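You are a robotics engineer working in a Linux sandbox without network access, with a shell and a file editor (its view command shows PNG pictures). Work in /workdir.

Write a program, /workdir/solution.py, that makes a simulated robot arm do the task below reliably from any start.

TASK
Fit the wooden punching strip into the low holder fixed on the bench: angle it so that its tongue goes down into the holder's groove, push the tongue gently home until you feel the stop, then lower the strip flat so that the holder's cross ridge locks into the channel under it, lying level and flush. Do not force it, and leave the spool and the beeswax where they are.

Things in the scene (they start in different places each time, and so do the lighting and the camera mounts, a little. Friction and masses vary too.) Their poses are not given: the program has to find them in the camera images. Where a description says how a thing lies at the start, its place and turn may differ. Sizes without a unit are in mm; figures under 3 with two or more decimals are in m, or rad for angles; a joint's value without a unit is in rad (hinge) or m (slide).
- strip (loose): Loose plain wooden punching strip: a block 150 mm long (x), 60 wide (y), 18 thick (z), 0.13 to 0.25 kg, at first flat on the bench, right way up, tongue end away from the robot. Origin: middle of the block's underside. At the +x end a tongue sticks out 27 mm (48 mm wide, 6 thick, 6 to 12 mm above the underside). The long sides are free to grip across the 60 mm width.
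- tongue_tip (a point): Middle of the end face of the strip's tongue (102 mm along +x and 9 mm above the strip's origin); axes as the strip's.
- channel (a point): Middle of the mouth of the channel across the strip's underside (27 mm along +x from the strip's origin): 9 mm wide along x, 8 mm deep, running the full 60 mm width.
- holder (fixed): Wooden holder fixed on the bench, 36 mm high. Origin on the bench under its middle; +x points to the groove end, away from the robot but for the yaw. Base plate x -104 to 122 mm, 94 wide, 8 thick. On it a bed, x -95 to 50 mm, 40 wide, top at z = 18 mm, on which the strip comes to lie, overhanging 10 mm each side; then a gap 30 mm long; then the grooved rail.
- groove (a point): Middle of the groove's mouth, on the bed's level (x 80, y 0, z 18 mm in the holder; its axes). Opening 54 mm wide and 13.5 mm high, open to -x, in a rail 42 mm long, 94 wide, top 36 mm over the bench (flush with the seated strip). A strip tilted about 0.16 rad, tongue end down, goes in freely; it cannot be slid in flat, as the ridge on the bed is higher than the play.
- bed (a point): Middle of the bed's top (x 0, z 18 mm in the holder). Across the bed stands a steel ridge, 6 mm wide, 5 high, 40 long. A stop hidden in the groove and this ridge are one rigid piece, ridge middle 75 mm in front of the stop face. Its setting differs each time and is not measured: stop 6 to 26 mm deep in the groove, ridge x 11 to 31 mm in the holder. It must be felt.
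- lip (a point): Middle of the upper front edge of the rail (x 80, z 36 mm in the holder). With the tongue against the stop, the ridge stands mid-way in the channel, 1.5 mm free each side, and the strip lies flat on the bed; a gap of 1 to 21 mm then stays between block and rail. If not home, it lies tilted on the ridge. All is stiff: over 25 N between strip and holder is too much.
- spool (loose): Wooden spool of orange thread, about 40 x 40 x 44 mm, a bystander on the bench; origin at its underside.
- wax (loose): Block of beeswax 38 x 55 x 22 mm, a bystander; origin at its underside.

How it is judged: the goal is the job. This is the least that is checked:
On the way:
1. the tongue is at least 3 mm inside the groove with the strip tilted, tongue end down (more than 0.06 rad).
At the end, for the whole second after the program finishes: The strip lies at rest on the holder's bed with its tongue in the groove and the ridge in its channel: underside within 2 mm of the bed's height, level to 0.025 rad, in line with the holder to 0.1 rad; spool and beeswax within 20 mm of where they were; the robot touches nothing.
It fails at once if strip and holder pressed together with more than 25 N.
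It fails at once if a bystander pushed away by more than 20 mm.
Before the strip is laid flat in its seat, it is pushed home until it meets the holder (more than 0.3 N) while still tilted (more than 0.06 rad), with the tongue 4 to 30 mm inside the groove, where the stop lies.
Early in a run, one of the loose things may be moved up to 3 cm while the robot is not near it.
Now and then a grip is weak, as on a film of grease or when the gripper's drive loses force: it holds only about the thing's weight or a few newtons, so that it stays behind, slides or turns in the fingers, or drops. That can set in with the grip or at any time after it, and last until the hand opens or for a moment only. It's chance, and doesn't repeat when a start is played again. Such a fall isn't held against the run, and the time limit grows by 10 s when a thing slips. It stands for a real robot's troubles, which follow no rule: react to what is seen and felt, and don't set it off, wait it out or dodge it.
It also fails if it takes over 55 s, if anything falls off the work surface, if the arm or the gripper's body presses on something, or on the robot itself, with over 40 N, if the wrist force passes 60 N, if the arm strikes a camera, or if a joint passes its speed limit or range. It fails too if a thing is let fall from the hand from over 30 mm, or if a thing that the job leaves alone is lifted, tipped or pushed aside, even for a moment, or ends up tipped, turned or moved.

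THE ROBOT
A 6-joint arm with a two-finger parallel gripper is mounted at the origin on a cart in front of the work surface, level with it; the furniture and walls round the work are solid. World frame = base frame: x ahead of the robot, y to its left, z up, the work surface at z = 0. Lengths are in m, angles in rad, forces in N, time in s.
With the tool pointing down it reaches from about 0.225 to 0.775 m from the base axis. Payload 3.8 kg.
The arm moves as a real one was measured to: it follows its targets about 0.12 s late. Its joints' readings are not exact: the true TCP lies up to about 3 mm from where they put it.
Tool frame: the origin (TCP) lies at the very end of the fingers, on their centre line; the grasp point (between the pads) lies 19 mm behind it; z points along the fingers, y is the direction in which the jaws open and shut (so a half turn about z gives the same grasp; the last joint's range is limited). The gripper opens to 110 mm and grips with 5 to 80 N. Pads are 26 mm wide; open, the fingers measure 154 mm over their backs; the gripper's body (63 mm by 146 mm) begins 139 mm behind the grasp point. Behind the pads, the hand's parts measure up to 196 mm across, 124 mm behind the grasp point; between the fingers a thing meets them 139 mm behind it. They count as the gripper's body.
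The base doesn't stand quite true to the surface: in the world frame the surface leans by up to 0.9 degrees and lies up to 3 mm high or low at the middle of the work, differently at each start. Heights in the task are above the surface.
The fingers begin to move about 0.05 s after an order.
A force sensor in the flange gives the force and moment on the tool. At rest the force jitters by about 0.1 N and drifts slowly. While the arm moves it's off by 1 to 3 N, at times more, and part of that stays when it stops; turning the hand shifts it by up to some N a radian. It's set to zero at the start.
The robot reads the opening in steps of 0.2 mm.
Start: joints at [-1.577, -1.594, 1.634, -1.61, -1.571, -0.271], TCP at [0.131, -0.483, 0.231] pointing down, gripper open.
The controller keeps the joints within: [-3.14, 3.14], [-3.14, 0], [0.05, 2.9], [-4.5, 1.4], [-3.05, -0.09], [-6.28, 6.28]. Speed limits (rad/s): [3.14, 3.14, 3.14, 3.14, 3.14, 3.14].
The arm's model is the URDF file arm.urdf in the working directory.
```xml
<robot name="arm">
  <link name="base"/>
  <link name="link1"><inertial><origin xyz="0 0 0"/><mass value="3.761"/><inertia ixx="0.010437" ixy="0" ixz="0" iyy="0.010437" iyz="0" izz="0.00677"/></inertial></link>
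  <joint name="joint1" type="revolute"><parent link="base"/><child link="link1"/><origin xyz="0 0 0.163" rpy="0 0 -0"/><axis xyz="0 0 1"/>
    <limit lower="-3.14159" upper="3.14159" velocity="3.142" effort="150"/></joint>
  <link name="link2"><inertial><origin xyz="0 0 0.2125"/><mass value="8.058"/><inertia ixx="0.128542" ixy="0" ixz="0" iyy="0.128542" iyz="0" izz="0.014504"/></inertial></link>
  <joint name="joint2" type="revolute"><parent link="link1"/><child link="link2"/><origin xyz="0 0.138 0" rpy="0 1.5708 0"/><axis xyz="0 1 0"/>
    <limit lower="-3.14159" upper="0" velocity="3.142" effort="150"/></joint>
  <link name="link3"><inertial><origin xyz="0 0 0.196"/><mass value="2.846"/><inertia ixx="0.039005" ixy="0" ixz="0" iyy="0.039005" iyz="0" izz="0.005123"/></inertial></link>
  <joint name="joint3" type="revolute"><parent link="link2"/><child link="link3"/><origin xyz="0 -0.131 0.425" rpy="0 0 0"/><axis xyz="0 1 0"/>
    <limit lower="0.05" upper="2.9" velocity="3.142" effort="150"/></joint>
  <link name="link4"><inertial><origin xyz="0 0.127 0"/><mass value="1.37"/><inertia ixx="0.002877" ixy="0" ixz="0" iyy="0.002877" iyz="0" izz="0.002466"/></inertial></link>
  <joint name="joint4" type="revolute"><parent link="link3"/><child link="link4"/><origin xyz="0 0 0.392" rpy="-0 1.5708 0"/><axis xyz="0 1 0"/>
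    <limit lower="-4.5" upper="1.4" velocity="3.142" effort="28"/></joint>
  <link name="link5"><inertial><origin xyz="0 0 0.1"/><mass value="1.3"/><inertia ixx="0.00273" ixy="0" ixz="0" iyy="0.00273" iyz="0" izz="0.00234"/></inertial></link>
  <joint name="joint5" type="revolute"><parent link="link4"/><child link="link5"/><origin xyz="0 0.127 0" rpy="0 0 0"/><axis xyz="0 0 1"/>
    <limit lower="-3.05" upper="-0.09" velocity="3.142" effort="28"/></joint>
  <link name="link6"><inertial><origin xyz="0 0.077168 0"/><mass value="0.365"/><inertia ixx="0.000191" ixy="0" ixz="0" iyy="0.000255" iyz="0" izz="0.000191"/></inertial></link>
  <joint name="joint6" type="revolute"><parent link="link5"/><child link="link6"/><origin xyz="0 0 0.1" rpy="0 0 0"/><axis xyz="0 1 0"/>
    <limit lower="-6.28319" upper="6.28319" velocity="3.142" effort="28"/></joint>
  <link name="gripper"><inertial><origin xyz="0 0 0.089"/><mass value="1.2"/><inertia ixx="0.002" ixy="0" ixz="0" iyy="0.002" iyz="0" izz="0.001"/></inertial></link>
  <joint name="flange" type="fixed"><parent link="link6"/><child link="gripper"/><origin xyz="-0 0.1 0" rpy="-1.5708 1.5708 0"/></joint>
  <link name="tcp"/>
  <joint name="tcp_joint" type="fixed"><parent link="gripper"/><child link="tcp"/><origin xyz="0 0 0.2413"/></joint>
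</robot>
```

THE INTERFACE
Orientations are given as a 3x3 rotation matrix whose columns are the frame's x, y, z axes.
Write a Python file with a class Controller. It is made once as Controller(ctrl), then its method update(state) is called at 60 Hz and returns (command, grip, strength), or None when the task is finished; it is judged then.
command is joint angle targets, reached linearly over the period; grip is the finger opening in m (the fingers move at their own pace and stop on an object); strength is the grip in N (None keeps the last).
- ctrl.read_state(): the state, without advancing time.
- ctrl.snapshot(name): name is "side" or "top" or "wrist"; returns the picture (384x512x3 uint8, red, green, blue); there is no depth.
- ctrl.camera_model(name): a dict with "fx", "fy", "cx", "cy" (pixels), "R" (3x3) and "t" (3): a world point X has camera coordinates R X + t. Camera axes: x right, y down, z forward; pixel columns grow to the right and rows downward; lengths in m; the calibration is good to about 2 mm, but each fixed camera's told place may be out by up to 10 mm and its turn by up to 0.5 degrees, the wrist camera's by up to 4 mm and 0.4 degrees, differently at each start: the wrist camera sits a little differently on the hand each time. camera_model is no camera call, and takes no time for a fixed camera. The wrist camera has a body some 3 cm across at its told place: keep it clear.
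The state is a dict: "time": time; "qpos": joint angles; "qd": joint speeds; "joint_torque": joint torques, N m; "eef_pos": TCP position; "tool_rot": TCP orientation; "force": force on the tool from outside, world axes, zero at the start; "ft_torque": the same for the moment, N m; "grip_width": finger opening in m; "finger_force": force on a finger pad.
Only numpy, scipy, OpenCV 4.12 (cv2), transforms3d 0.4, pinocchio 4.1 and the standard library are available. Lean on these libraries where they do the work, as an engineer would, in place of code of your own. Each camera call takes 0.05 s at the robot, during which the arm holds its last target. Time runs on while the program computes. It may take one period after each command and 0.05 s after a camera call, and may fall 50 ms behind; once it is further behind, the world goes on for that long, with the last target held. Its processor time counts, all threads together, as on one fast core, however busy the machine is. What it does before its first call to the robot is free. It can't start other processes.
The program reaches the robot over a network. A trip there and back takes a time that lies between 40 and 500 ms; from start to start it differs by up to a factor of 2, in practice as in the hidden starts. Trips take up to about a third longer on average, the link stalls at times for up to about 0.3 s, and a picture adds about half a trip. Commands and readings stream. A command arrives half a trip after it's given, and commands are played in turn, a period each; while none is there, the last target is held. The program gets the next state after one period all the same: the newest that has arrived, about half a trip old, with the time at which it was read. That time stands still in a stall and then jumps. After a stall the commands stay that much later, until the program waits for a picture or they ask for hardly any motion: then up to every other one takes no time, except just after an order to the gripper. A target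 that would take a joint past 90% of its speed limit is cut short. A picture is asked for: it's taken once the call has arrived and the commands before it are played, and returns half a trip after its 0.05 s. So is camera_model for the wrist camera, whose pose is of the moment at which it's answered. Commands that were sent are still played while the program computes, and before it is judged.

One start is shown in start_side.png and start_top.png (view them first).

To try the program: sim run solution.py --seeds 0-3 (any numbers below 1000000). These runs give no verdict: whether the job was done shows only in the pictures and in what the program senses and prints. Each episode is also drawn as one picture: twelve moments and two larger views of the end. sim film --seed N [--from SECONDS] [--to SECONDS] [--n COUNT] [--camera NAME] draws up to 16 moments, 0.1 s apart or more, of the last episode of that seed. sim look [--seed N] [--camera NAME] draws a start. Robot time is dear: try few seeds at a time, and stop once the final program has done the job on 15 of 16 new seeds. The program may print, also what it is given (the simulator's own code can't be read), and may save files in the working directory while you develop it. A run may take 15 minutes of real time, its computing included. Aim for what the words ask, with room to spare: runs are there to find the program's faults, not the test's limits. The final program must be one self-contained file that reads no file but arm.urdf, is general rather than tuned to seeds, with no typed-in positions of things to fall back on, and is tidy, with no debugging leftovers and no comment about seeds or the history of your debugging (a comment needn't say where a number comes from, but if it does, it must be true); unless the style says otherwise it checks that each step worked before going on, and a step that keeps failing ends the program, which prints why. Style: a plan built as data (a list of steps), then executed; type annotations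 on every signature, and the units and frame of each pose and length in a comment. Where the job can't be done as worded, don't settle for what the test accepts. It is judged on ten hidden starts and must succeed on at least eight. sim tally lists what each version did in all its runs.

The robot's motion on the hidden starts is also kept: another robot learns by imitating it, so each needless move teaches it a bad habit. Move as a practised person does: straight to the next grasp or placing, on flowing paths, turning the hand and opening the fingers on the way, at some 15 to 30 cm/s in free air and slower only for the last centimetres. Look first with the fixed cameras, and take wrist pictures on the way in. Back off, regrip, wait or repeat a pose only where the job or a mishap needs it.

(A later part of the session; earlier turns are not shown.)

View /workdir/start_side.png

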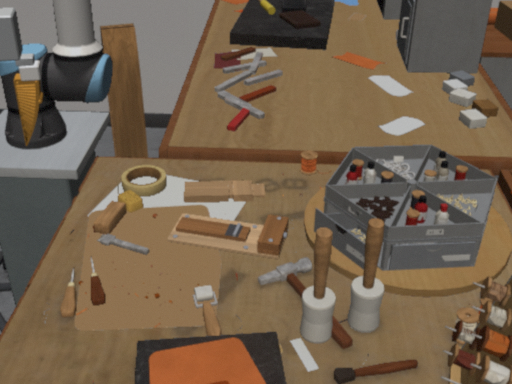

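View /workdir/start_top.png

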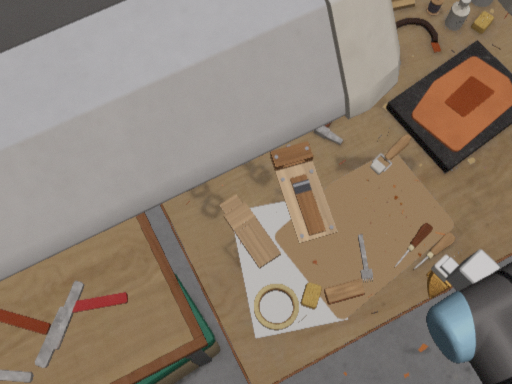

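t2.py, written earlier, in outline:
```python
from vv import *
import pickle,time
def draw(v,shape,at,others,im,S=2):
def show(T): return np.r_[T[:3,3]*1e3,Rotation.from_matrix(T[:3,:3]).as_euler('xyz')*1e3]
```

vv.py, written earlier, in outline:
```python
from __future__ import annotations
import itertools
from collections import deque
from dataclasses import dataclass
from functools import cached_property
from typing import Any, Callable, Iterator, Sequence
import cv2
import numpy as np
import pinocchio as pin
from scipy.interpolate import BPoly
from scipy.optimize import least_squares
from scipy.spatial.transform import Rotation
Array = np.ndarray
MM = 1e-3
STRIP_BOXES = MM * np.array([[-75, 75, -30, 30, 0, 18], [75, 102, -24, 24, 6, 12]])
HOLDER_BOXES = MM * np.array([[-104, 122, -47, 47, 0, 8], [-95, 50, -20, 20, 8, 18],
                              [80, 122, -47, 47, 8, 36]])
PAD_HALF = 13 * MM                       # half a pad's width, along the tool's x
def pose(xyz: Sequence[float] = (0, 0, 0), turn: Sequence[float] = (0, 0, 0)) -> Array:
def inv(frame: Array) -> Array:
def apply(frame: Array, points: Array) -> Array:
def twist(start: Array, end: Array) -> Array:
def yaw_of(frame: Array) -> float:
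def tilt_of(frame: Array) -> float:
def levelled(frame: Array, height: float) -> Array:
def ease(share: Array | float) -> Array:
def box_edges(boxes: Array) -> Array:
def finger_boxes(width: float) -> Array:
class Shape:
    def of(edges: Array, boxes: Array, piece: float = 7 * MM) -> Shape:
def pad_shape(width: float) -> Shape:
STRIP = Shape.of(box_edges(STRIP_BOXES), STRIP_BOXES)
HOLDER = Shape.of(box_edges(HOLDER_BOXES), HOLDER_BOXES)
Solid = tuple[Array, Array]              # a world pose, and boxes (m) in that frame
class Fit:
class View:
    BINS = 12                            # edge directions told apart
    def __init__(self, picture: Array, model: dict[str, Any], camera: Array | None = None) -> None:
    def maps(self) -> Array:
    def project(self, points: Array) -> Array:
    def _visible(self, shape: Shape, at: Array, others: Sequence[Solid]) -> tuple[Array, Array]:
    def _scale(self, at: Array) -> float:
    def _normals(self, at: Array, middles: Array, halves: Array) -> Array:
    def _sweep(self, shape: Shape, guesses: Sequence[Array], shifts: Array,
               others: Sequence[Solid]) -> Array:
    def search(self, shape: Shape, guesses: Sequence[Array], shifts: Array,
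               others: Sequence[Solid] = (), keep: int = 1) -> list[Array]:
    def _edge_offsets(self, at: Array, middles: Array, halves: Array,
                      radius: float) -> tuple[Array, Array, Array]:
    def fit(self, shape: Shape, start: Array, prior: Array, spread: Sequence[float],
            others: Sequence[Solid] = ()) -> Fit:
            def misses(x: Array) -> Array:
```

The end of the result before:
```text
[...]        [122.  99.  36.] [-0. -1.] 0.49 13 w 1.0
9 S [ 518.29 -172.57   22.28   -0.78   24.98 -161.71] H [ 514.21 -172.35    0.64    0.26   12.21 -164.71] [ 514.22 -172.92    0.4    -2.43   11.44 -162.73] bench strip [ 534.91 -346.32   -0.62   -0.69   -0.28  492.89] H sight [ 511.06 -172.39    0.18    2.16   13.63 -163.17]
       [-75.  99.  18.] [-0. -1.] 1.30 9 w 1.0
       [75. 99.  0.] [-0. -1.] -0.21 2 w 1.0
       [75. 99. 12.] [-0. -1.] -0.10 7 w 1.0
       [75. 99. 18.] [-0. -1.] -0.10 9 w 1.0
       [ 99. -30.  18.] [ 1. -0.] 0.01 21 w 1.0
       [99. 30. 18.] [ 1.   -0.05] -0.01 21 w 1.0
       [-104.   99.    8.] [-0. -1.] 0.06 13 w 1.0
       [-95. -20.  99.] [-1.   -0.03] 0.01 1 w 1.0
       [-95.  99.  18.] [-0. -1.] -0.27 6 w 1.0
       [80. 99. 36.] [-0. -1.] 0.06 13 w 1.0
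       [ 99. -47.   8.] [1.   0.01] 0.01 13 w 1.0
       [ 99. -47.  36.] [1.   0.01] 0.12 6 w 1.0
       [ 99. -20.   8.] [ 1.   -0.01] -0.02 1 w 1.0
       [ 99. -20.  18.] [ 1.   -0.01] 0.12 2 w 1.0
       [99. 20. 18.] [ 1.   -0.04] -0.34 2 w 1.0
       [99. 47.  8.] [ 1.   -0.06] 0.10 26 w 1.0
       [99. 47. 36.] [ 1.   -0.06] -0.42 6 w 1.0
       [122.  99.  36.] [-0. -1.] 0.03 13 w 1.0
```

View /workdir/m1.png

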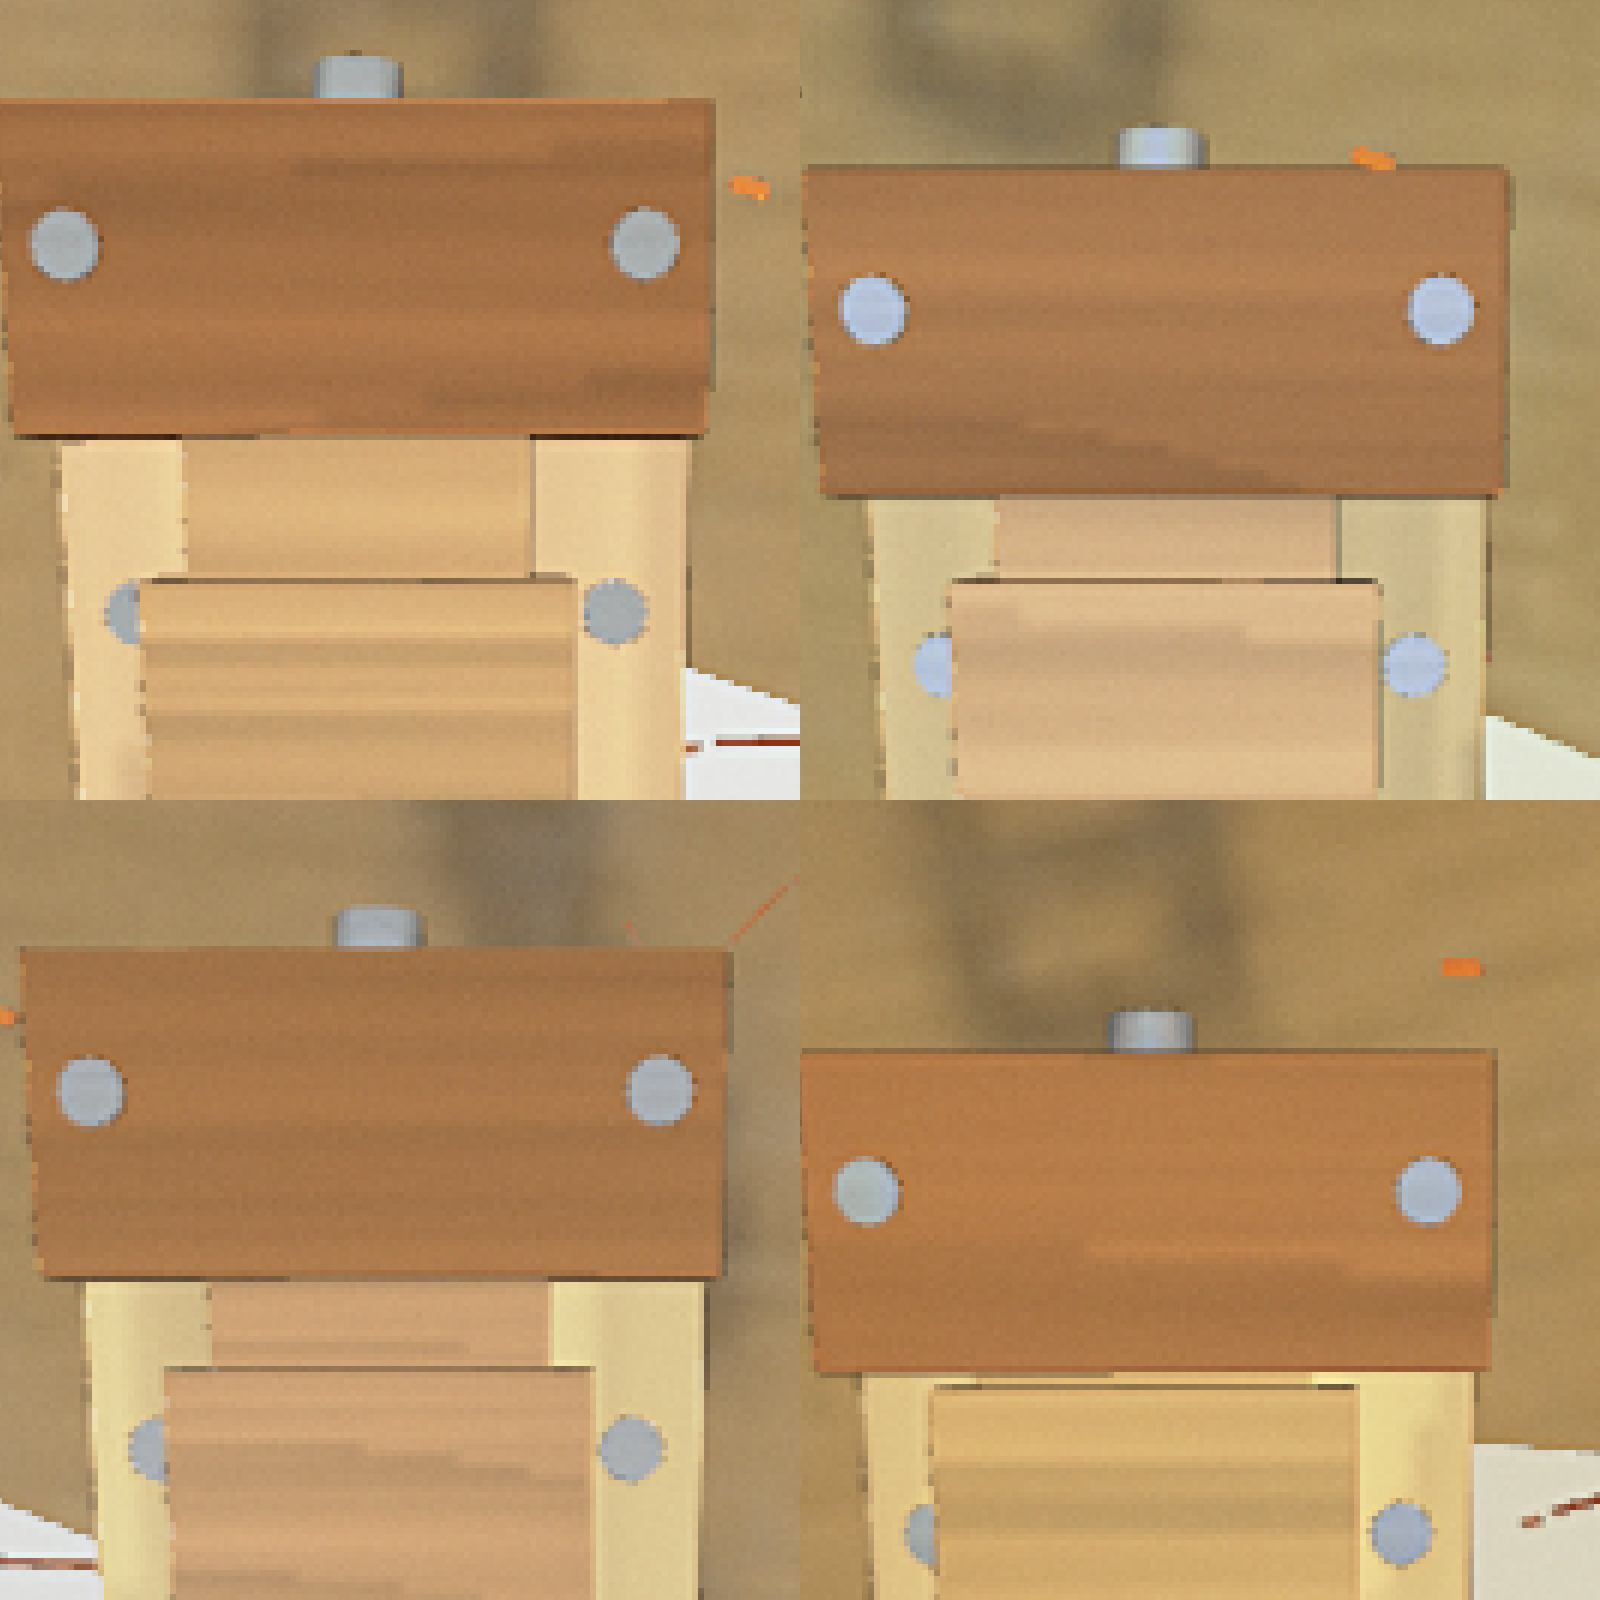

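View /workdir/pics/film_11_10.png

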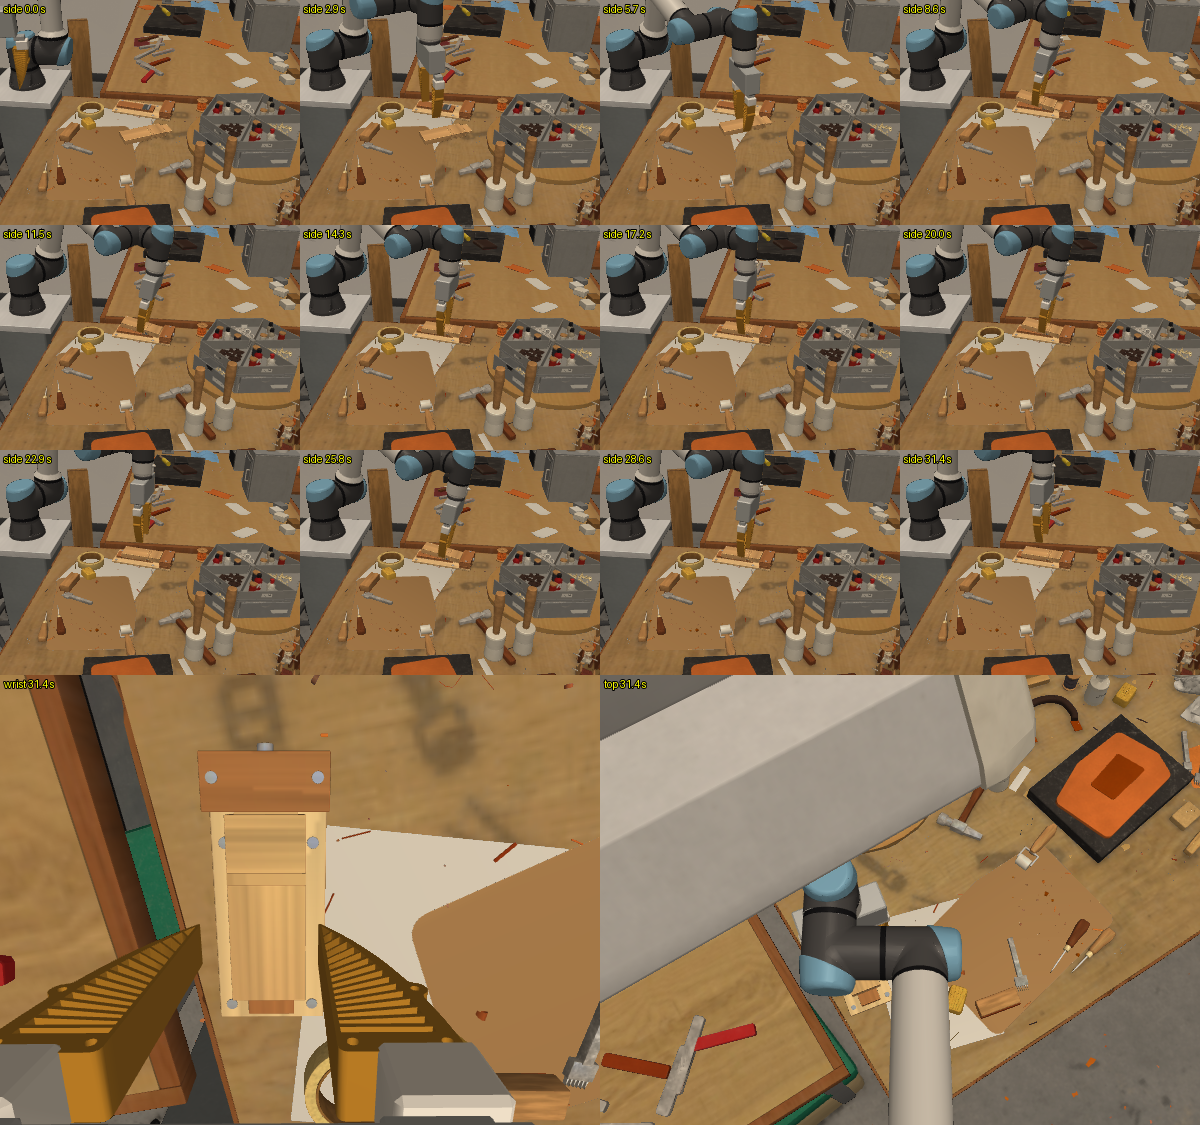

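```bash
cd /workdir; cat > ev.py <<'E'
from t2 import *
import vv,sys
from scipy.ndimage import gaussian_filter1d
def make(sig,gap,pw=2):
    def eo(self, at, middles, halves, radius):
        normals = self._normals(at, middles, halves)
        along = np.linspace(-0.8, 0.8, 7)[:, None]
        pixels = self.project(apply(at, middles[:, None] + along * halves[:, None]))
        steps = np.arange(-radius - 3, radius + 3.1, 0.25)
        grid = (pixels[:, :, None] + steps[:, None] * normals[:, None, None]).astype(np.float32)
        colours = cv2.remap(self.picture, grid.reshape(-1, len(steps), 2), None, cv2.INTER_LINEAR,borderMode=cv2.BORDER_REPLICATE)
        profile = colours.reshape(len(middles), len(along), len(steps), 3).mean(axis=1)
        slope = np.linalg.norm(profile[:, gap:] - profile[:, :-gap], axis=2)
        if sig: slope=gaussian_filter1d(slope**pw,sig*4,axis=1)**(1/pw)*6/gap
        steps = steps[gap//2:-gap//2]
        peak = np.pad((slope[:, 1:-1] >= slope[:, :-2]) & (slope[:, 1:-1] > slope[:, 2:]),((0, 0), (1, 1)))
        merit = peak * slope / (slope + 25) * np.exp(-0.5 * (steps / radius) ** 2)
        best = np.clip(merit.argmax(axis=1), 1, len(steps) - 2)
        rows = np.arange(len(best))
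        before, top, after = (slope[rows, best + k] for k in (-1, 0, 1))
        fine = np.clip(0.5 * (before - after) / (before - 2 * top + after - 1e-6), -0.5, 0.5)
        return normals, steps[best] + 0.25 * fine, peak[rows, best] * np.clip((top - 5) / 20, 0, 1)
    return eo
data=[]
for k in range(3,10):
    log,p=pickle.load(open(f'data/r_{k}.pkl','rb'))
    Tg=[l[2] for l in log if l[0]=='grasp'][-1] if k<6 else next(log[i-1][2] for i,l in enumerate(log) if l[0]=='carry')
    l=[l for l in log if l[0]=='enter'][0];H,G=l[3],l[4];M=p[1][5]
    V=[(View(x[1],x[2],x[4]@M),x[4],[(x[4],finger_boxes(x[3]['grip_width']))]) for x in p[:3]]
    data.append((k,Tg,H,G,V,p[2][6] if k>5 else None))
def run():
  for k,Tg,H,G,V,Sf in data:
    v,T,F=V[0];S=Tg@inv(pose((.003,0,.004))@FL);S=v.fit(STRIP,S,levelled(S,0),(0.01, 0.01, 4 * MM, 0.006, 0.006, 0.1),F).pose
    v,T,F=V[1];E=T@inv(Tg)@S;f=v.fit(STRIP,T@G,E,(0.02, MM, 0.01, 0.005, 0.2, 0.005),F);f=v.fit(STRIP,f.pose,E,(0.02, MM, 0.01, 0.005, 0.2, 0.005),F)
    h=v.fit(HOLDER,H,H,(0.02, 0.02, 4 * MM, 0.005, 0.005, 0.05),F+[(f.pose,STRIP_BOXES)])
    tip=np.array([.102,0,.009]);z=lambda H,S:apply(inv(H)@S,tip)[2]*1e3
    out=[k,'held-bench',twist(E,f.pose)[[0,2,4]]*1e3,'%.2f'%f.support,'tip z vs used: bench %.2f held %.2f'%(z(h.pose,E)-z(H,T@G),z(h.pose,f.pose)-z(H,T@G))]
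    if Sf is not None:
        v,T,F=V[2];f=v.fit(STRIP,Sf,Sf,(0.02, 0.02, 0.01, 0.05, 0.1, 0.2),F+[(H,HOLDER_BOXES[2:])]);h=v.fit(HOLDER,H,H,(0.02, 0.02, 4 * MM, 0.005, 0.005, 0.05),F+[(f.pose,STRIP_BOXES)])
        out+=['seat',show(inv(h.pose)@f.pose)[[2,3,4]],'%.2f'%f.support]
    print(*out)
if __name__=='__main__':
  for a in((0,6),(.7,4),(1.,4),(1.,4,1),(1.3,4)):
    print(a);View._edge_offsets=make(*a);run()
  cv2.imwrite('m1.png',np.hstack([cv2.resize(d[4][1][0].picture.astype('u1')[:,130:330],None,fx=3,fy=3,interpolation=cv2.INTER_NEAREST) for d in(data[3],data[5],data[6])])[...,::-1])
  log,p=pickle.load(open(f'data/r_8.pkl','rb'))
  for l in log[170:340:5]:print(l[0],l[1]['time'],l[1]['eef_pos']*1e3,l[1]['force'],l[1]['grip_width'],round(l[1]['finger_force'],1))
E
python3 ev.py
```

View /workdir/m1.png

```text
(0, 6)
3 held-bench [-0.7  -0.04 18.8 ] 0.97 tip z vs used: bench -0.05 held -1.89
4 held-bench [-0.49 -0.41 15.29] 0.90 tip z vs used: bench 0.51 held -1.38
5 held-bench [-0.02  1.4   1.19] 0.97 tip z vs used: bench -1.00 held 0.26
6 held-bench [  0.25   2.34 -13.49] 0.98 tip z vs used: bench -3.68 held -0.03 seat [ 20.5   17.51 -11.02] 0.96
7 held-bench [  0.22   2.93 -19.  ] 0.98 tip z vs used: bench -0.57 held 4.22 seat [17.87  4.35 -4.38] 0.99
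8 held-bench [ -0.05  -6.4  -18.03] 0.98 tip z vs used: bench 4.38 held -0.08 seat [ 21.93 -13.43  39.56] 0.94
9 held-bench [ 0.01  2.18 -7.55] 0.99 tip z vs used: bench -2.89 held 0.03 seat [21.45 13.61  6.63] 0.85
(0.7, 4)
3 held-bench [-0.57  0.72  6.73] 0.96 tip z vs used: bench -0.25 held -0.14
4 held-bench [-0.46 -0.04 10.14] 0.91 tip z vs used: bench 0.50 held -0.50
5 held-bench [ -0.09   3.25 -33.99] 0.85 tip z vs used: bench -1.07 held 5.63
6 held-bench [ -0.18   1.76 -13.24] 0.95 tip z vs used: bench -4.10 held -0.98 seat [ 20.73  23.14 -20.55] 0.91
7 held-bench [ -0.25   1.79 -14.16] 0.92 tip z vs used: bench -0.05 held 3.20 seat [ 19.34  15.28 -11.04] 0.99
8 held-bench [  0.03  -6.09 -18.4 ] 0.94 tip z vs used: bench 3.96 held -0.17 seat [ 21.52 -10.89  33.98] 0.90
9 held-bench [ -0.34   1.81 -10.85] 0.94 tip z vs used: bench -3.19 held -0.25 seat [20.84 -0.1   5.18] 0.85
(1.0, 4)
3 held-bench [-0.54  0.71  7.37] 0.91 tip z vs used: bench -0.21 held -0.18
4 held-bench [-0.46  0.16  7.34] 0.90 tip z vs used: bench 0.54 held 0.02
5 held-bench [ -0.16   2.72 -26.07] 0.84 tip z vs used: bench -1.01 held 4.37
6 held-bench [ -0.19   1.75 -13.19] 0.94 tip z vs used: bench -3.96 held -0.86 seat [ 20.59  23.12 -20.29] 0.92
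7 held-bench [ -0.28   1.51 -11.65] 0.92 tip z vs used: bench 0.22 held 2.95 seat [18.85 15.09 -3.32] 1.00
8 held-bench [  0.2   -5.9  -16.75] 0.92 tip z vs used: bench 3.87 held -0.28 seat [21.57 -9.75 33.87] 0.91
9 held-bench [ -0.36   1.8  -11.72] 0.91 tip z vs used: bench -2.97 held 0.07 seat [20.67  4.11  6.16] 0.83
(1.0, 4, 1)
3 held-bench [-0.54  0.57  9.  ] 0.86 tip z vs used: bench -0.13 held -0.40
4 held-bench [-0.5   0.28  6.34] 0.91 tip z vs used: bench 0.59 held 0.30
5 held-bench [ -0.29   1.92 -14.08] 0.87 tip z vs used: bench -0.97 held 2.41
6 held-bench [ -0.22   1.68 -12.99] 0.92 tip z vs used: bench -3.78 held -0.76 seat [ 20.42  23.37 -19.2 ] 0.96
7 held-bench [-0.31  1.29 -9.72] 0.91 tip z vs used: bench 0.51 held 2.83 seat [18.68 13.62  1.6 ] 0.93
8 held-bench [  0.3   -5.8  -14.69] 0.94 tip z vs used: bench 3.73 held -0.54 seat [21.62 -7.55 33.83] 0.91
9 held-bench [ -0.45   1.62 -11.74] 0.91 tip z vs used: bench -2.49 held 0.39 seat [20.65  4.02  2.45] 0.85
(1.3, 4)
3 held-bench [-0.53  0.69  7.92] 0.86 tip z vs used: bench -0.17 held -0.21
4 held-bench [-0.48  0.17  7.11] 0.86 tip z vs used: bench 0.64 held 0.17
5 held-bench [ -0.14   2.77 -26.22] 0.79 tip z vs used: bench -0.95 held 4.49
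6 held-bench [ -0.19   1.79 -13.81] 0.92 tip z vs used: bench -3.90 held -0.70 seat [ 20.52  23.03 -19.61] 0.93
7 held-bench [ -0.29   1.41 -10.59] 0.92 tip z vs used: bench 0.34 held 2.86 seat [18.86 20.27  8.77] 0.93
8 held-bench [  0.25  -5.83 -16.2 ] 0.94 tip z vs used: bench 3.82 held -0.32 seat [21.66 -6.28 35.51] 0.89
9 held-bench [-0.42  1.55 -8.96] 0.90 tip z vs used: bench -2.74 held -0.23 seat [21.08  1.69 16.67] 0.82
grasp 3.6667 [ 502.03 -161.2    93.72] [-2.99  3.73  0.65] 0.07326 0.0
grasp 3.75 [ 504.45 -159.9    86.3 ] [-3.37  3.26 -0.09] 0.07304000000000001 0.0
grasp 3.8333 [ 507.6  -158.06   75.92] [-2.46  3.56  0.37] 0.07304000000000001 0.0
grasp 3.9167 [ 510.79 -156.23   63.76] [-2.38  3.24  0.41] 0.07304000000000001 0.0
grasp 4.0 [ 513.12 -154.8    50.7 ] [-1.27  4.78 -0.27] 0.07304000000000001 0.0
grasp 4.0833 [ 514.38 -154.07   37.47] [-1.52  4.65 -0.88] 0.07304000000000001 0.0
grasp 4.1667 [ 514.84 -153.71   25.05] [-2.03  4.1   1.04] 0.07304000000000001 0.0
grasp 4.25 [ 514.86 -153.53   14.86] [-1.9   3.67 -0.67] 0.07304000000000001 0.0
grasp 4.3333 [ 514.84 -153.47    8.  ] [-2.63  4.65 -0.54] 0.07304000000000001 0.0
grasp 4.4167 [ 514.85 -153.48    4.43] [-2.31  5.21 -0.4 ] 0.07304000000000001 0.0
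grasp 4.5 [ 514.92 -153.55    3.16] [-2.59  4.2  -0.16] 0.07304000000000001 0.0
carry 4.5833 [ 514.97 -153.52    2.86] [-2.76  6.15  1.65] 0.05786 31.6
carry 4.6667 [ 514.99 -153.52    2.83] [-3.42  4.58  2.18] 0.05786 30.0
carry 4.75 [ 515.01 -153.57    2.86] [-3.17  4.69  1.64] 0.05786 30.0
carry 4.8333 [ 514.89 -153.49    3.15] [-2.35  3.96 -2.13] 0.05786 30.0
carry 4.9167 [ 514.75 -153.37    5.46] [-2.06  4.8  -2.26] 0.05786 30.0
carry 5.0 [ 514.64 -153.51   11.66] [-2.04  3.87 -3.58] 0.05786 30.0
carry 5.0833 [ 514.63 -154.22   22.42] [-2.18  5.46 -3.02] 0.05786 30.0
carry 5.1667 [ 514.52 -157.97   36.67] [-2.43  5.19 -1.11] 0.05786 30.0
carry 5.25 [ 514.06 -167.68   50.25] [-1.95  4.22 -0.71] 0.05786 30.0
carry 5.3333 [ 513.   -182.36   59.51] [-1.4   3.66 -1.73] 0.05786 30.0
carry 5.4167 [ 511.54 -199.37   64.78] [-0.87  4.7  -1.25] 0.05786 30.0
carry 5.5 [ 510.01 -217.24   67.39] [-4.32  5.24 -1.19] 0.05786 30.0
carry 5.5833 [ 508.52 -235.34   68.32] [-1.28  3.69 -1.21] 0.05786 30.0
carry 5.6667 [ 507.   -253.6    68.11] [-2.54  3.29 -1.67] 0.05786 30.0
carry 5.75 [ 505.56 -271.66   66.9 ] [-1.4   2.72 -1.03] 0.058300000000000005 14.1
carry 5.8333 [ 504.15 -288.38   64.81] [-1.55  3.37 -2.69] 0.05566 30.1
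carry 5.9167 [ 502.92 -301.78   62.08] [-2.29  3.38 -1.92] 0.05544 30.0
line up 6.0 [ 502.1  -310.59   59.19] [-1.48  2.94 -1.94] 0.05544 30.0
line up 6.0833 [ 501.65 -314.49   56.79] [-1.55  3.25 -2.55] 0.05544 30.0
enter 6.4167 [ 501.57 -316.02   55.44] [-2.    3.95 -2.09] 0.05544 30.0
enter 6.5 [ 501.58 -316.02   55.4 ] [-1.67  4.08 -2.1 ] 0.05544 30.0
enter 6.5833 [ 501.6  -316.04   55.44] [-1.74  4.14 -2.2 ] 0.05544 30.0
enter 6.6667 [ 501.58 -316.04   55.32] [-2.02  4.28 -1.81] 0.05544 30.0
```

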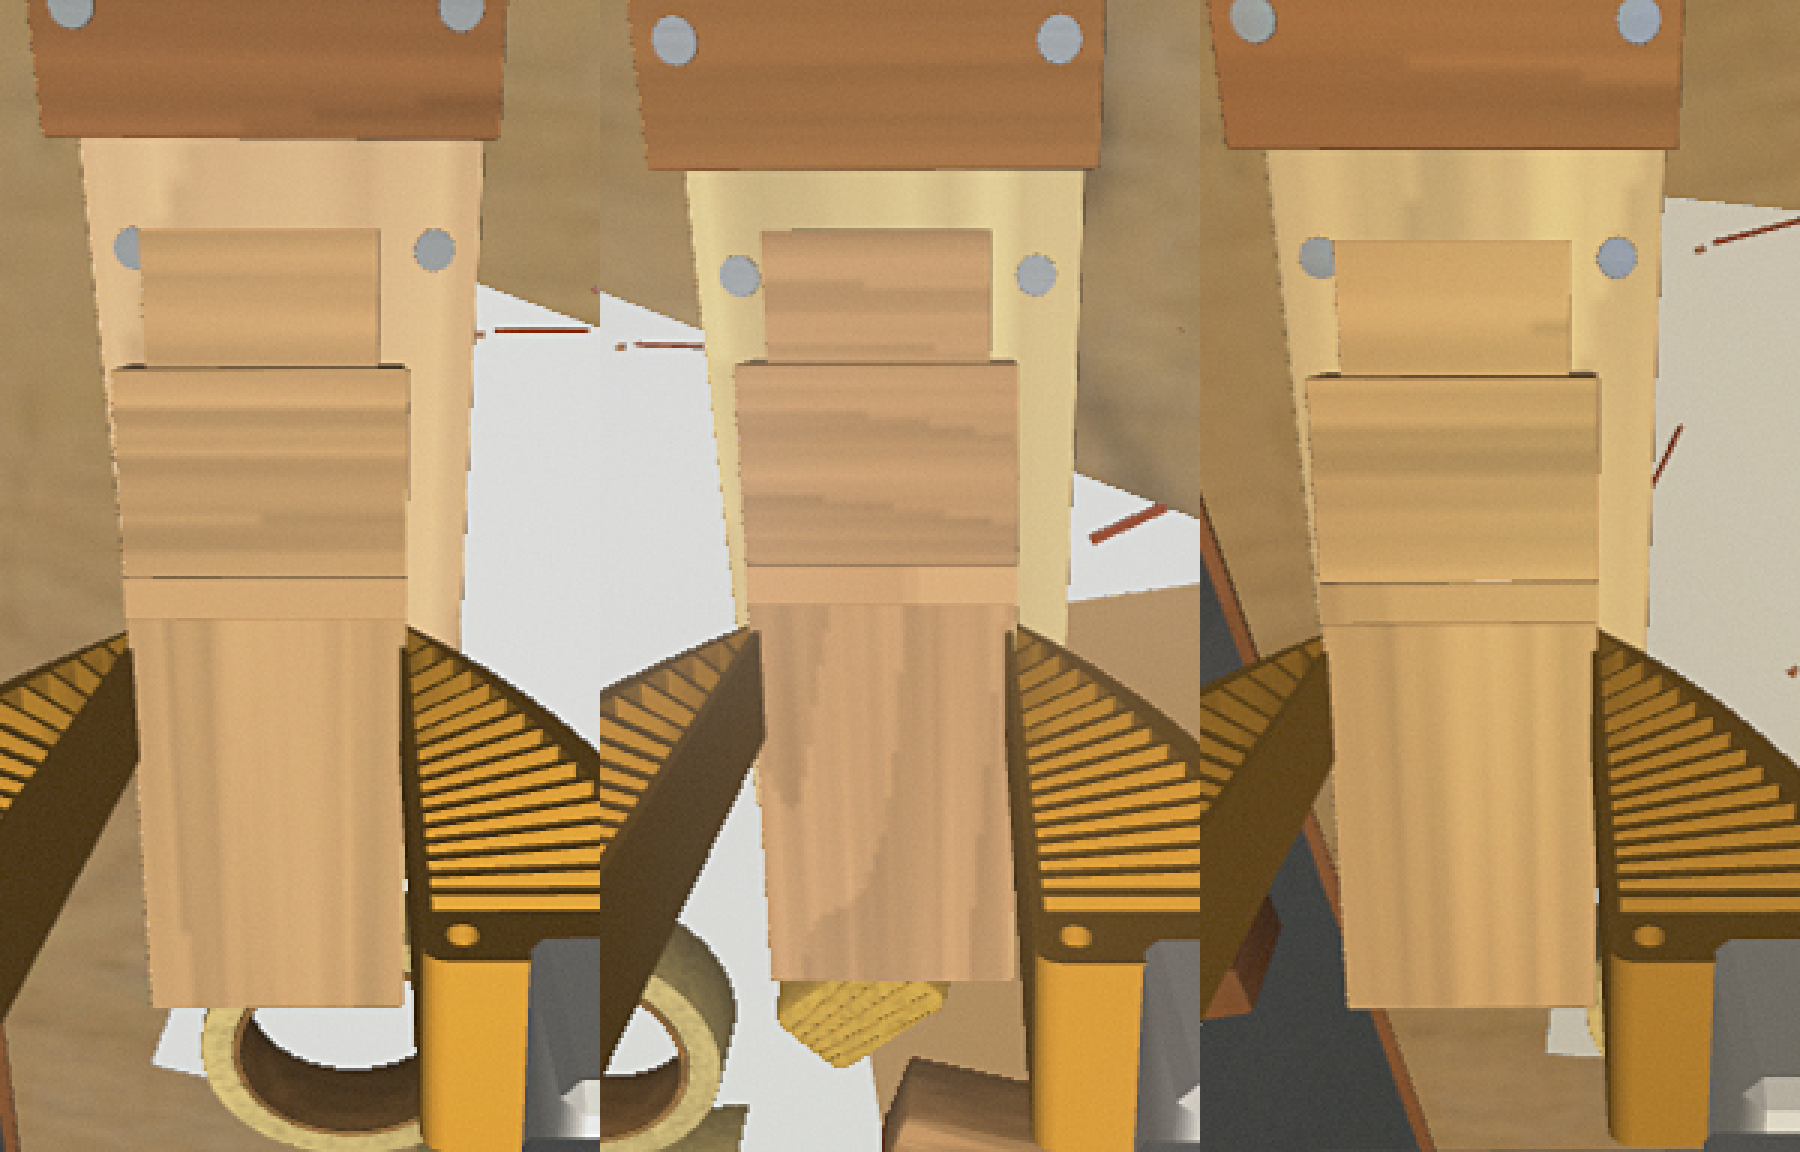

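```bash
cd /workdir; sim film --seed 9 --from 11 --to 21.8 --n 4 --camera side; sim film --seed 8 --from 15 --to 15.5 --n 1 --camera side; cat > t7.py <<'E'
from ev import *
ims=[]
for k in (6,7,8,9):
  log,p=pickle.load(open(f'data/r_{k}.pkl','rb'))
  for tag,im,wm,st,T,M,S,H,G in p:
    if tag!='withdraw':continue
    v=View(im,wm,T@M);F=[(T,finger_boxes(st['grip_width']))]
    H=v.fit(HOLDER,H,H,(0.02, 0.02, 4 * MM, 0.005, 0.005, 0.05),F+[(S,STRIP_BOXES)]).pose
    S=H@levelled(inv(H)@S,.018)
    f=v.fit(STRIP,S,S,(.01,.01,1e-5,1e-5,1e-5,.05),F+[(H,HOLDER_BOXES[2:])]);S=f.pose
    m,hh=v._visible(STRIP,S,F);n,o,w=v._edge_offsets(S,m,hh,5)
    print(k,f.support,show(inv(H)@S),'tail',o[m[:,0]<-.0749],'front',o[(abs(m[:,0]-.075)<1e-5)&(m[:,2]>.017)])
    I=cv2.resize(im,None,fx=5,fy=5,interpolation=cv2.INTER_NEAREST);draw(v,STRIP,S,F,I,5);draw(v,HOLDER,H,F+[(S,STRIP_BOXES)],I,5);ims.append(I[200:1500,850:1450])
cv2.imwrite('m1.png',np.hstack(ims[1:5])[...,::-1])
E
python3 t7.py
```

View /workdir/m1.png

```text
picture: /workdir/pics/part_0_9.png
picture: /workdir/pics/part_1_8.png
6 0.9066666666666666 [-13.61   0.87  18.     0.     0.    -3.77] tail [-0.15 -0.15 -0.63 -1.16 -1.11 -0.99 -0.63 -0.8  -0.9 ] front [0.72 0.22 0.22 0.22 0.24 0.24 0.24 0.24 0.28]
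7 1.0 [-6.58  0.8  18.    0.   -0.   -2.88] tail [-4.21  0.26  0.25  0.24  0.2   0.16  0.1  -4.44 -4.45] front [ 0.11  0.07  0.05  0.02  0.02  0.01 -0.01 -0.01 -0.02]
8 0.958904109589041 [-7.53  0.66 18.    0.   -0.   -2.02] tail [-0.11 -2.29  0.24  0.27 -2.37 -2.39 -2.36 -0.34 -0.6 ] front [1.49 0.06 0.07 0.07 0.07 0.07 0.07 0.06 1.51]
8 0.958904109589041 [-7.24  0.53 18.    0.    0.   -4.78] tail [-0.34 -2.47 -0.41 -2.56 -2.63 -2.66 -2.67 -0.64 -0.66] front [1.52 0.3  0.27 0.28 0.23 0.12 0.09 0.08 1.44]
9 0.9855072463768116 [ 2.59  1.24 18.    0.    0.   -0.26] tail [ 0.13  0.11 -0.05 -0.03 -0.03  0.01  0.04 -1.01  0.02] front [1.47 0.01 0.04 0.1  0.14 0.18 0.2  0.21 1.36]
9 0.8985507246376812 [ 2.65  0.13 18.    0.   -0.    2.91] tail [ 0.18  0.26  0.19 -0.   -0.02 -0.    0.    0.04  0.01] front [ 1.18 -0.03 -0.01  0.02  0.06  0.12  0.18  0.21  0.21]
9 0.9130434782608695 [ 2.47  0.09 18.    0.   -0.    1.83] tail [ 0.28  0.03  0.03  0.03  0.04  0.06  0.05 -0.55  0.05] front [ 1.41 -0.02 -0.    0.02  0.05  0.1   0.16  0.2   0.2 ]
```

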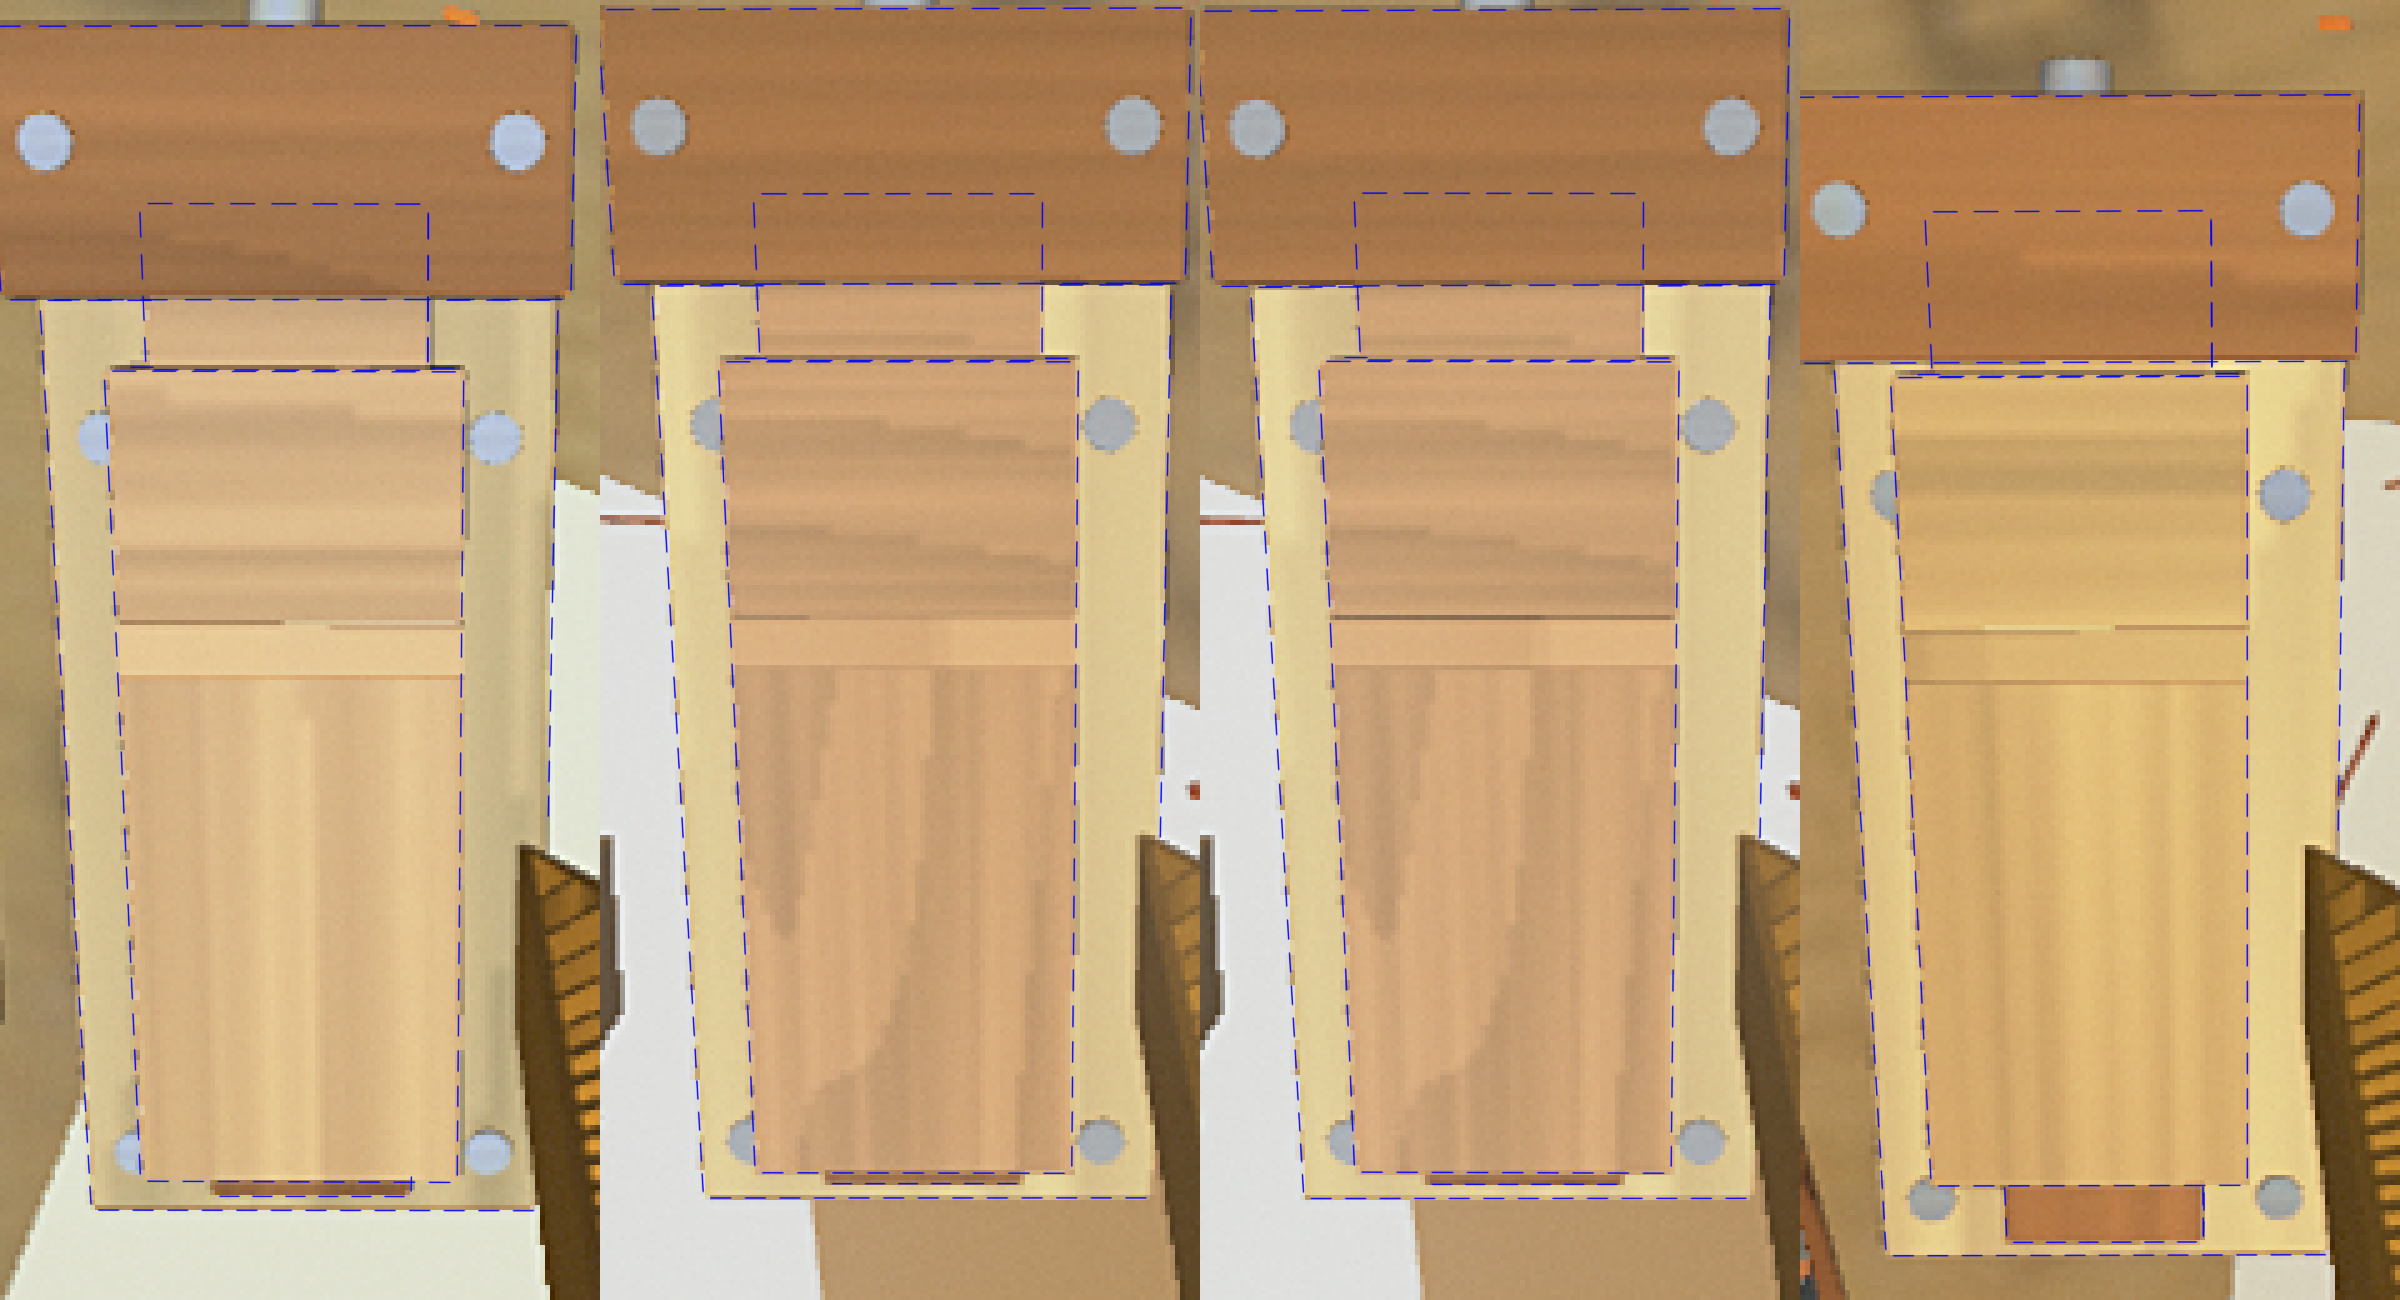

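```bash
cd /workdir; cat > t8.py <<'E'
from ev import *
for k,Tg,H,G,V,Sf in data:
    v,T,F=V[0];S=Tg@inv(pose((.003,0,.004))@FL)
    v,T,F=V[1];E=T@inv(Tg)@S
    f=v.fit(STRIP,E,E,(2 * MM, MM, 0.2 * MM, 0.003, 0.002, 0.005),F)
    m,hh=v._visible(STRIP,f.pose,F);n,o,w=v._edge_offsets(f.pose,m,hh,3)
    print(k,'%.2f'%f.support,twist(E,f.pose)*1e3,'tail %.2f tip %.2f front %.2f'%(np.median(o[m[:,0]<-.0749]),np.median(o[m[:,0]>.1019]),np.median(o[abs(m[:,0]-.075)<1e-5])))
for k in (7,9):
  log,p=pickle.load(open(f'data/r_{k}.pkl','rb'));i=next(i for i,l in enumerate(log) if l[0]=='release')
  for l in log[i-4:i+20]:print(l[0],l[1]['time'],l[1]['eef_pos']*1e3,'%.2f'%(l[2][2,3]*1e3),l[1]['force'],l[1]['grip_width'],round(l[1]['finger_force'],1))
E
python3 t8.py
```

```text
3 0.99 [-0.52 -0.01  0.18 -0.14  2.28  0.2 ] tail -0.78 tip 0.06 front 0.18
4 0.93 [-0.38 -0.12  0.12  0.52  1.29 -0.54] tail -0.22 tip -0.44 front 0.33
5 0.88 [-0.08 -0.01  0.2   0.33  0.89 -0.15] tail -1.11 tip 0.24 front 0.01
6 0.87 [-0.16  0.    0.34  0.53  0.77 -0.31] tail -0.69 tip 0.75 front -0.18
7 0.89 [ 0.11  0.17  0.26  0.36  1.08 -0.87] tail -0.98 tip 0.17 front -0.12
8 0.58 [-0.48 -0.46 -0.05 -0.34  0.01  2.6 ] tail 1.71 tip 0.06 front 0.01
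9 0.83 [-0.01 -0.08  0.18  0.17  0.79 -4.13] tail -1.47 tip 0.02 front -0.00
lay flat 12.4917 [ 507.44 -226.51   20.33] 19.64 [ 9.03  1.11 -1.51] 0.05786 30.0
lay flat 12.5083 [ 507.44 -226.52   20.27] 19.58 [ 8.73  1.2  -1.36] 0.05786 30.0
lay flat 12.525 [ 507.48 -226.54   20.27] 19.53 [ 8.7   1.09 -0.99] 0.05786 30.0
lay flat 12.5417 [ 507.47 -226.59   20.22] 19.47 [ 8.53  1.36 -0.87] 0.05786 30.0
release 12.5583 [ 507.5  -226.54   20.15] 19.47 [ 8.57  1.53 -0.58] 0.05786 30.0
release 12.575 [ 507.51 -226.54   20.13] 19.50 [ 8.5   1.53 -0.39] 0.05786 30.0
release 12.5917 [ 507.5  -226.56   20.08] 19.57 [ 8.74  1.26 -0.22] 0.05786 30.0
release 12.6083 [ 507.47 -226.58   20.03] 19.68 [ 8.23  1.21 -0.24] 0.05786 30.0
release 12.625 [ 507.49 -226.55   19.95] 19.81 [8.39 1.49 0.  ] 0.05786 30.0
release 12.6417 [ 507.51 -226.58   19.95] 19.95 [8.3  1.36 0.45] 0.05786 30.0
release 12.6583 [ 507.52 -226.6    19.88] 20.06 [6.97 2.12 3.65] 0.05786 30.0
release 12.675 [ 507.51 -226.57   19.86] 20.12 [6.47 2.23 4.86] 0.05786 30.0
release 12.6917 [ 507.52 -226.55   19.83] 20.15 [6.4  2.46 5.24] 0.05786 30.0
release 12.7083 [ 507.55 -226.56   19.88] 20.15 [5.85 2.75 6.05] 0.05786 30.0
release 12.725 [ 507.52 -226.6    19.85] 20.15 [5.86 2.71 6.92] 0.05786 30.0
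release 12.7417 [ 507.53 -226.61   19.82] 20.15 [7.24 1.27 2.07] 0.05852 12.3
release 12.7583 [ 507.53 -226.58   19.76] 20.15 [8.71 1.01 0.29] 0.06094 0.0
release 12.775 [ 507.56 -226.63   19.71] 20.15 [8.89 1.23 0.1 ] 0.06424 0.0
release 12.7917 [ 507.6 -226.6   19.7] 20.15 [8.92 0.96 0.41] 0.06688000000000001 0.0
withdraw 12.8083 [ 507.57 -226.61   19.69] 20.16 [8.7  1.12 0.1 ] 0.06864 0.0
withdraw 12.825 [ 507.55 -226.59   19.7 ] 20.18 [8.76 1.02 0.24] 0.06996000000000001 0.0
withdraw 12.8417 [ 507.52 -226.55   19.72] 20.25 [8.85 1.16 0.24] 0.07084 0.0
withdraw 12.8583 [ 507.53 -226.59   19.81] 20.37 [9.   0.8  0.29] 0.07150000000000001 0.0
withdraw 12.875 [ 507.54 -226.55   19.87] 20.57 [8.83 1.08 0.19] 0.07194 0.0
lay flat 13.6667 [ 520.35 -173.01   24.89] 22.98 [-2.51 -1.82  2.08] 0.05786 30.0
lay flat 13.6833 [ 520.38 -172.99   24.81] 22.88 [-2.9  -1.59  2.61] 0.05786 30.0
lay flat 13.7 [ 520.37 -173.02   24.69] 22.77 [-2.96 -1.39  2.91] 0.05786 30.0
lay flat 13.7167 [ 520.35 -173.03   24.57] 22.67 [-2.91 -1.66  3.37] 0.05786 30.0
release 13.7333 [ 520.37 -173.03   24.49] 22.68 [-3.02 -1.51  2.97] 0.05786 30.0
release 13.75 [ 520.38 -173.04   24.38] 22.69 [-3.06 -1.16  3.42] 0.05786 30.0
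release 13.7667 [ 520.41 -173.02   24.3 ] 22.73 [-3.13 -1.58  3.04] 0.05786 30.0
release 13.7833 [ 520.39 -173.03   24.15] 22.80 [-3.15 -1.84  3.43] 0.05786 30.0
release 13.8 [ 520.44 -173.03   24.08] 22.91 [-3.08 -2.03  3.28] 0.05786 30.0
release 13.8167 [ 520.38 -173.02   23.89] 23.06 [-3.25 -2.18  3.63] 0.05786 30.0
release 13.8333 [ 520.43 -173.09   23.84] 23.25 [-2.76 -1.96  3.51] 0.05786 30.0
release 13.85 [ 520.42 -173.09   23.7 ] 23.47 [-2.83 -2.16  3.22] 0.05786 30.0
release 13.8667 [ 520.45 -173.06   23.6 ] 23.69 [-3.2  -2.15  3.79] 0.05786 30.0
release 13.8833 [ 520.44 -173.09   23.49] 23.91 [-3.09 -1.59  3.57] 0.05786 30.0
release 13.9 [ 520.44 -173.07   23.38] 24.10 [-2.89 -1.64  3.61] 0.05786 30.0
release 13.9167 [ 520.44 -173.05   23.24] 24.25 [-2.97 -1.73  3.81] 0.05786 30.0
release 13.9333 [ 520.43 -173.08   23.15] 24.36 [-2.97 -1.88  3.73] 0.05786 30.0
release 13.95 [ 520.46 -173.1    23.09] 24.43 [-2.4  -2.01  1.79] 0.05852 12.3
release 13.9667 [ 520.49 -173.1    23.  ] 24.47 [ 0.26 -2.72 -0.14] 0.06094 0.0
release 13.9833 [ 520.62 -173.1    22.95] 24.48 [ 0.27 -2.58  0.38] 0.06424 0.0
release 14.0 [ 520.68 -173.13   22.95] 24.49 [ 1.04 -2.46  0.2 ] 0.06688000000000001 0.0
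withdraw 14.0167 [ 520.69 -173.11   22.92] 24.49 [ 0.69 -2.58 -0.07] 0.06864 0.0
withdraw 14.0333 [ 520.68 -173.03   22.92] 24.51 [ 0.49 -2.69  0.21] 0.06996000000000001 0.0
withdraw 14.05 [ 520.59 -173.02   22.96] 24.58 [ 0.38 -2.46 -0.06] 0.07084 0.0
```

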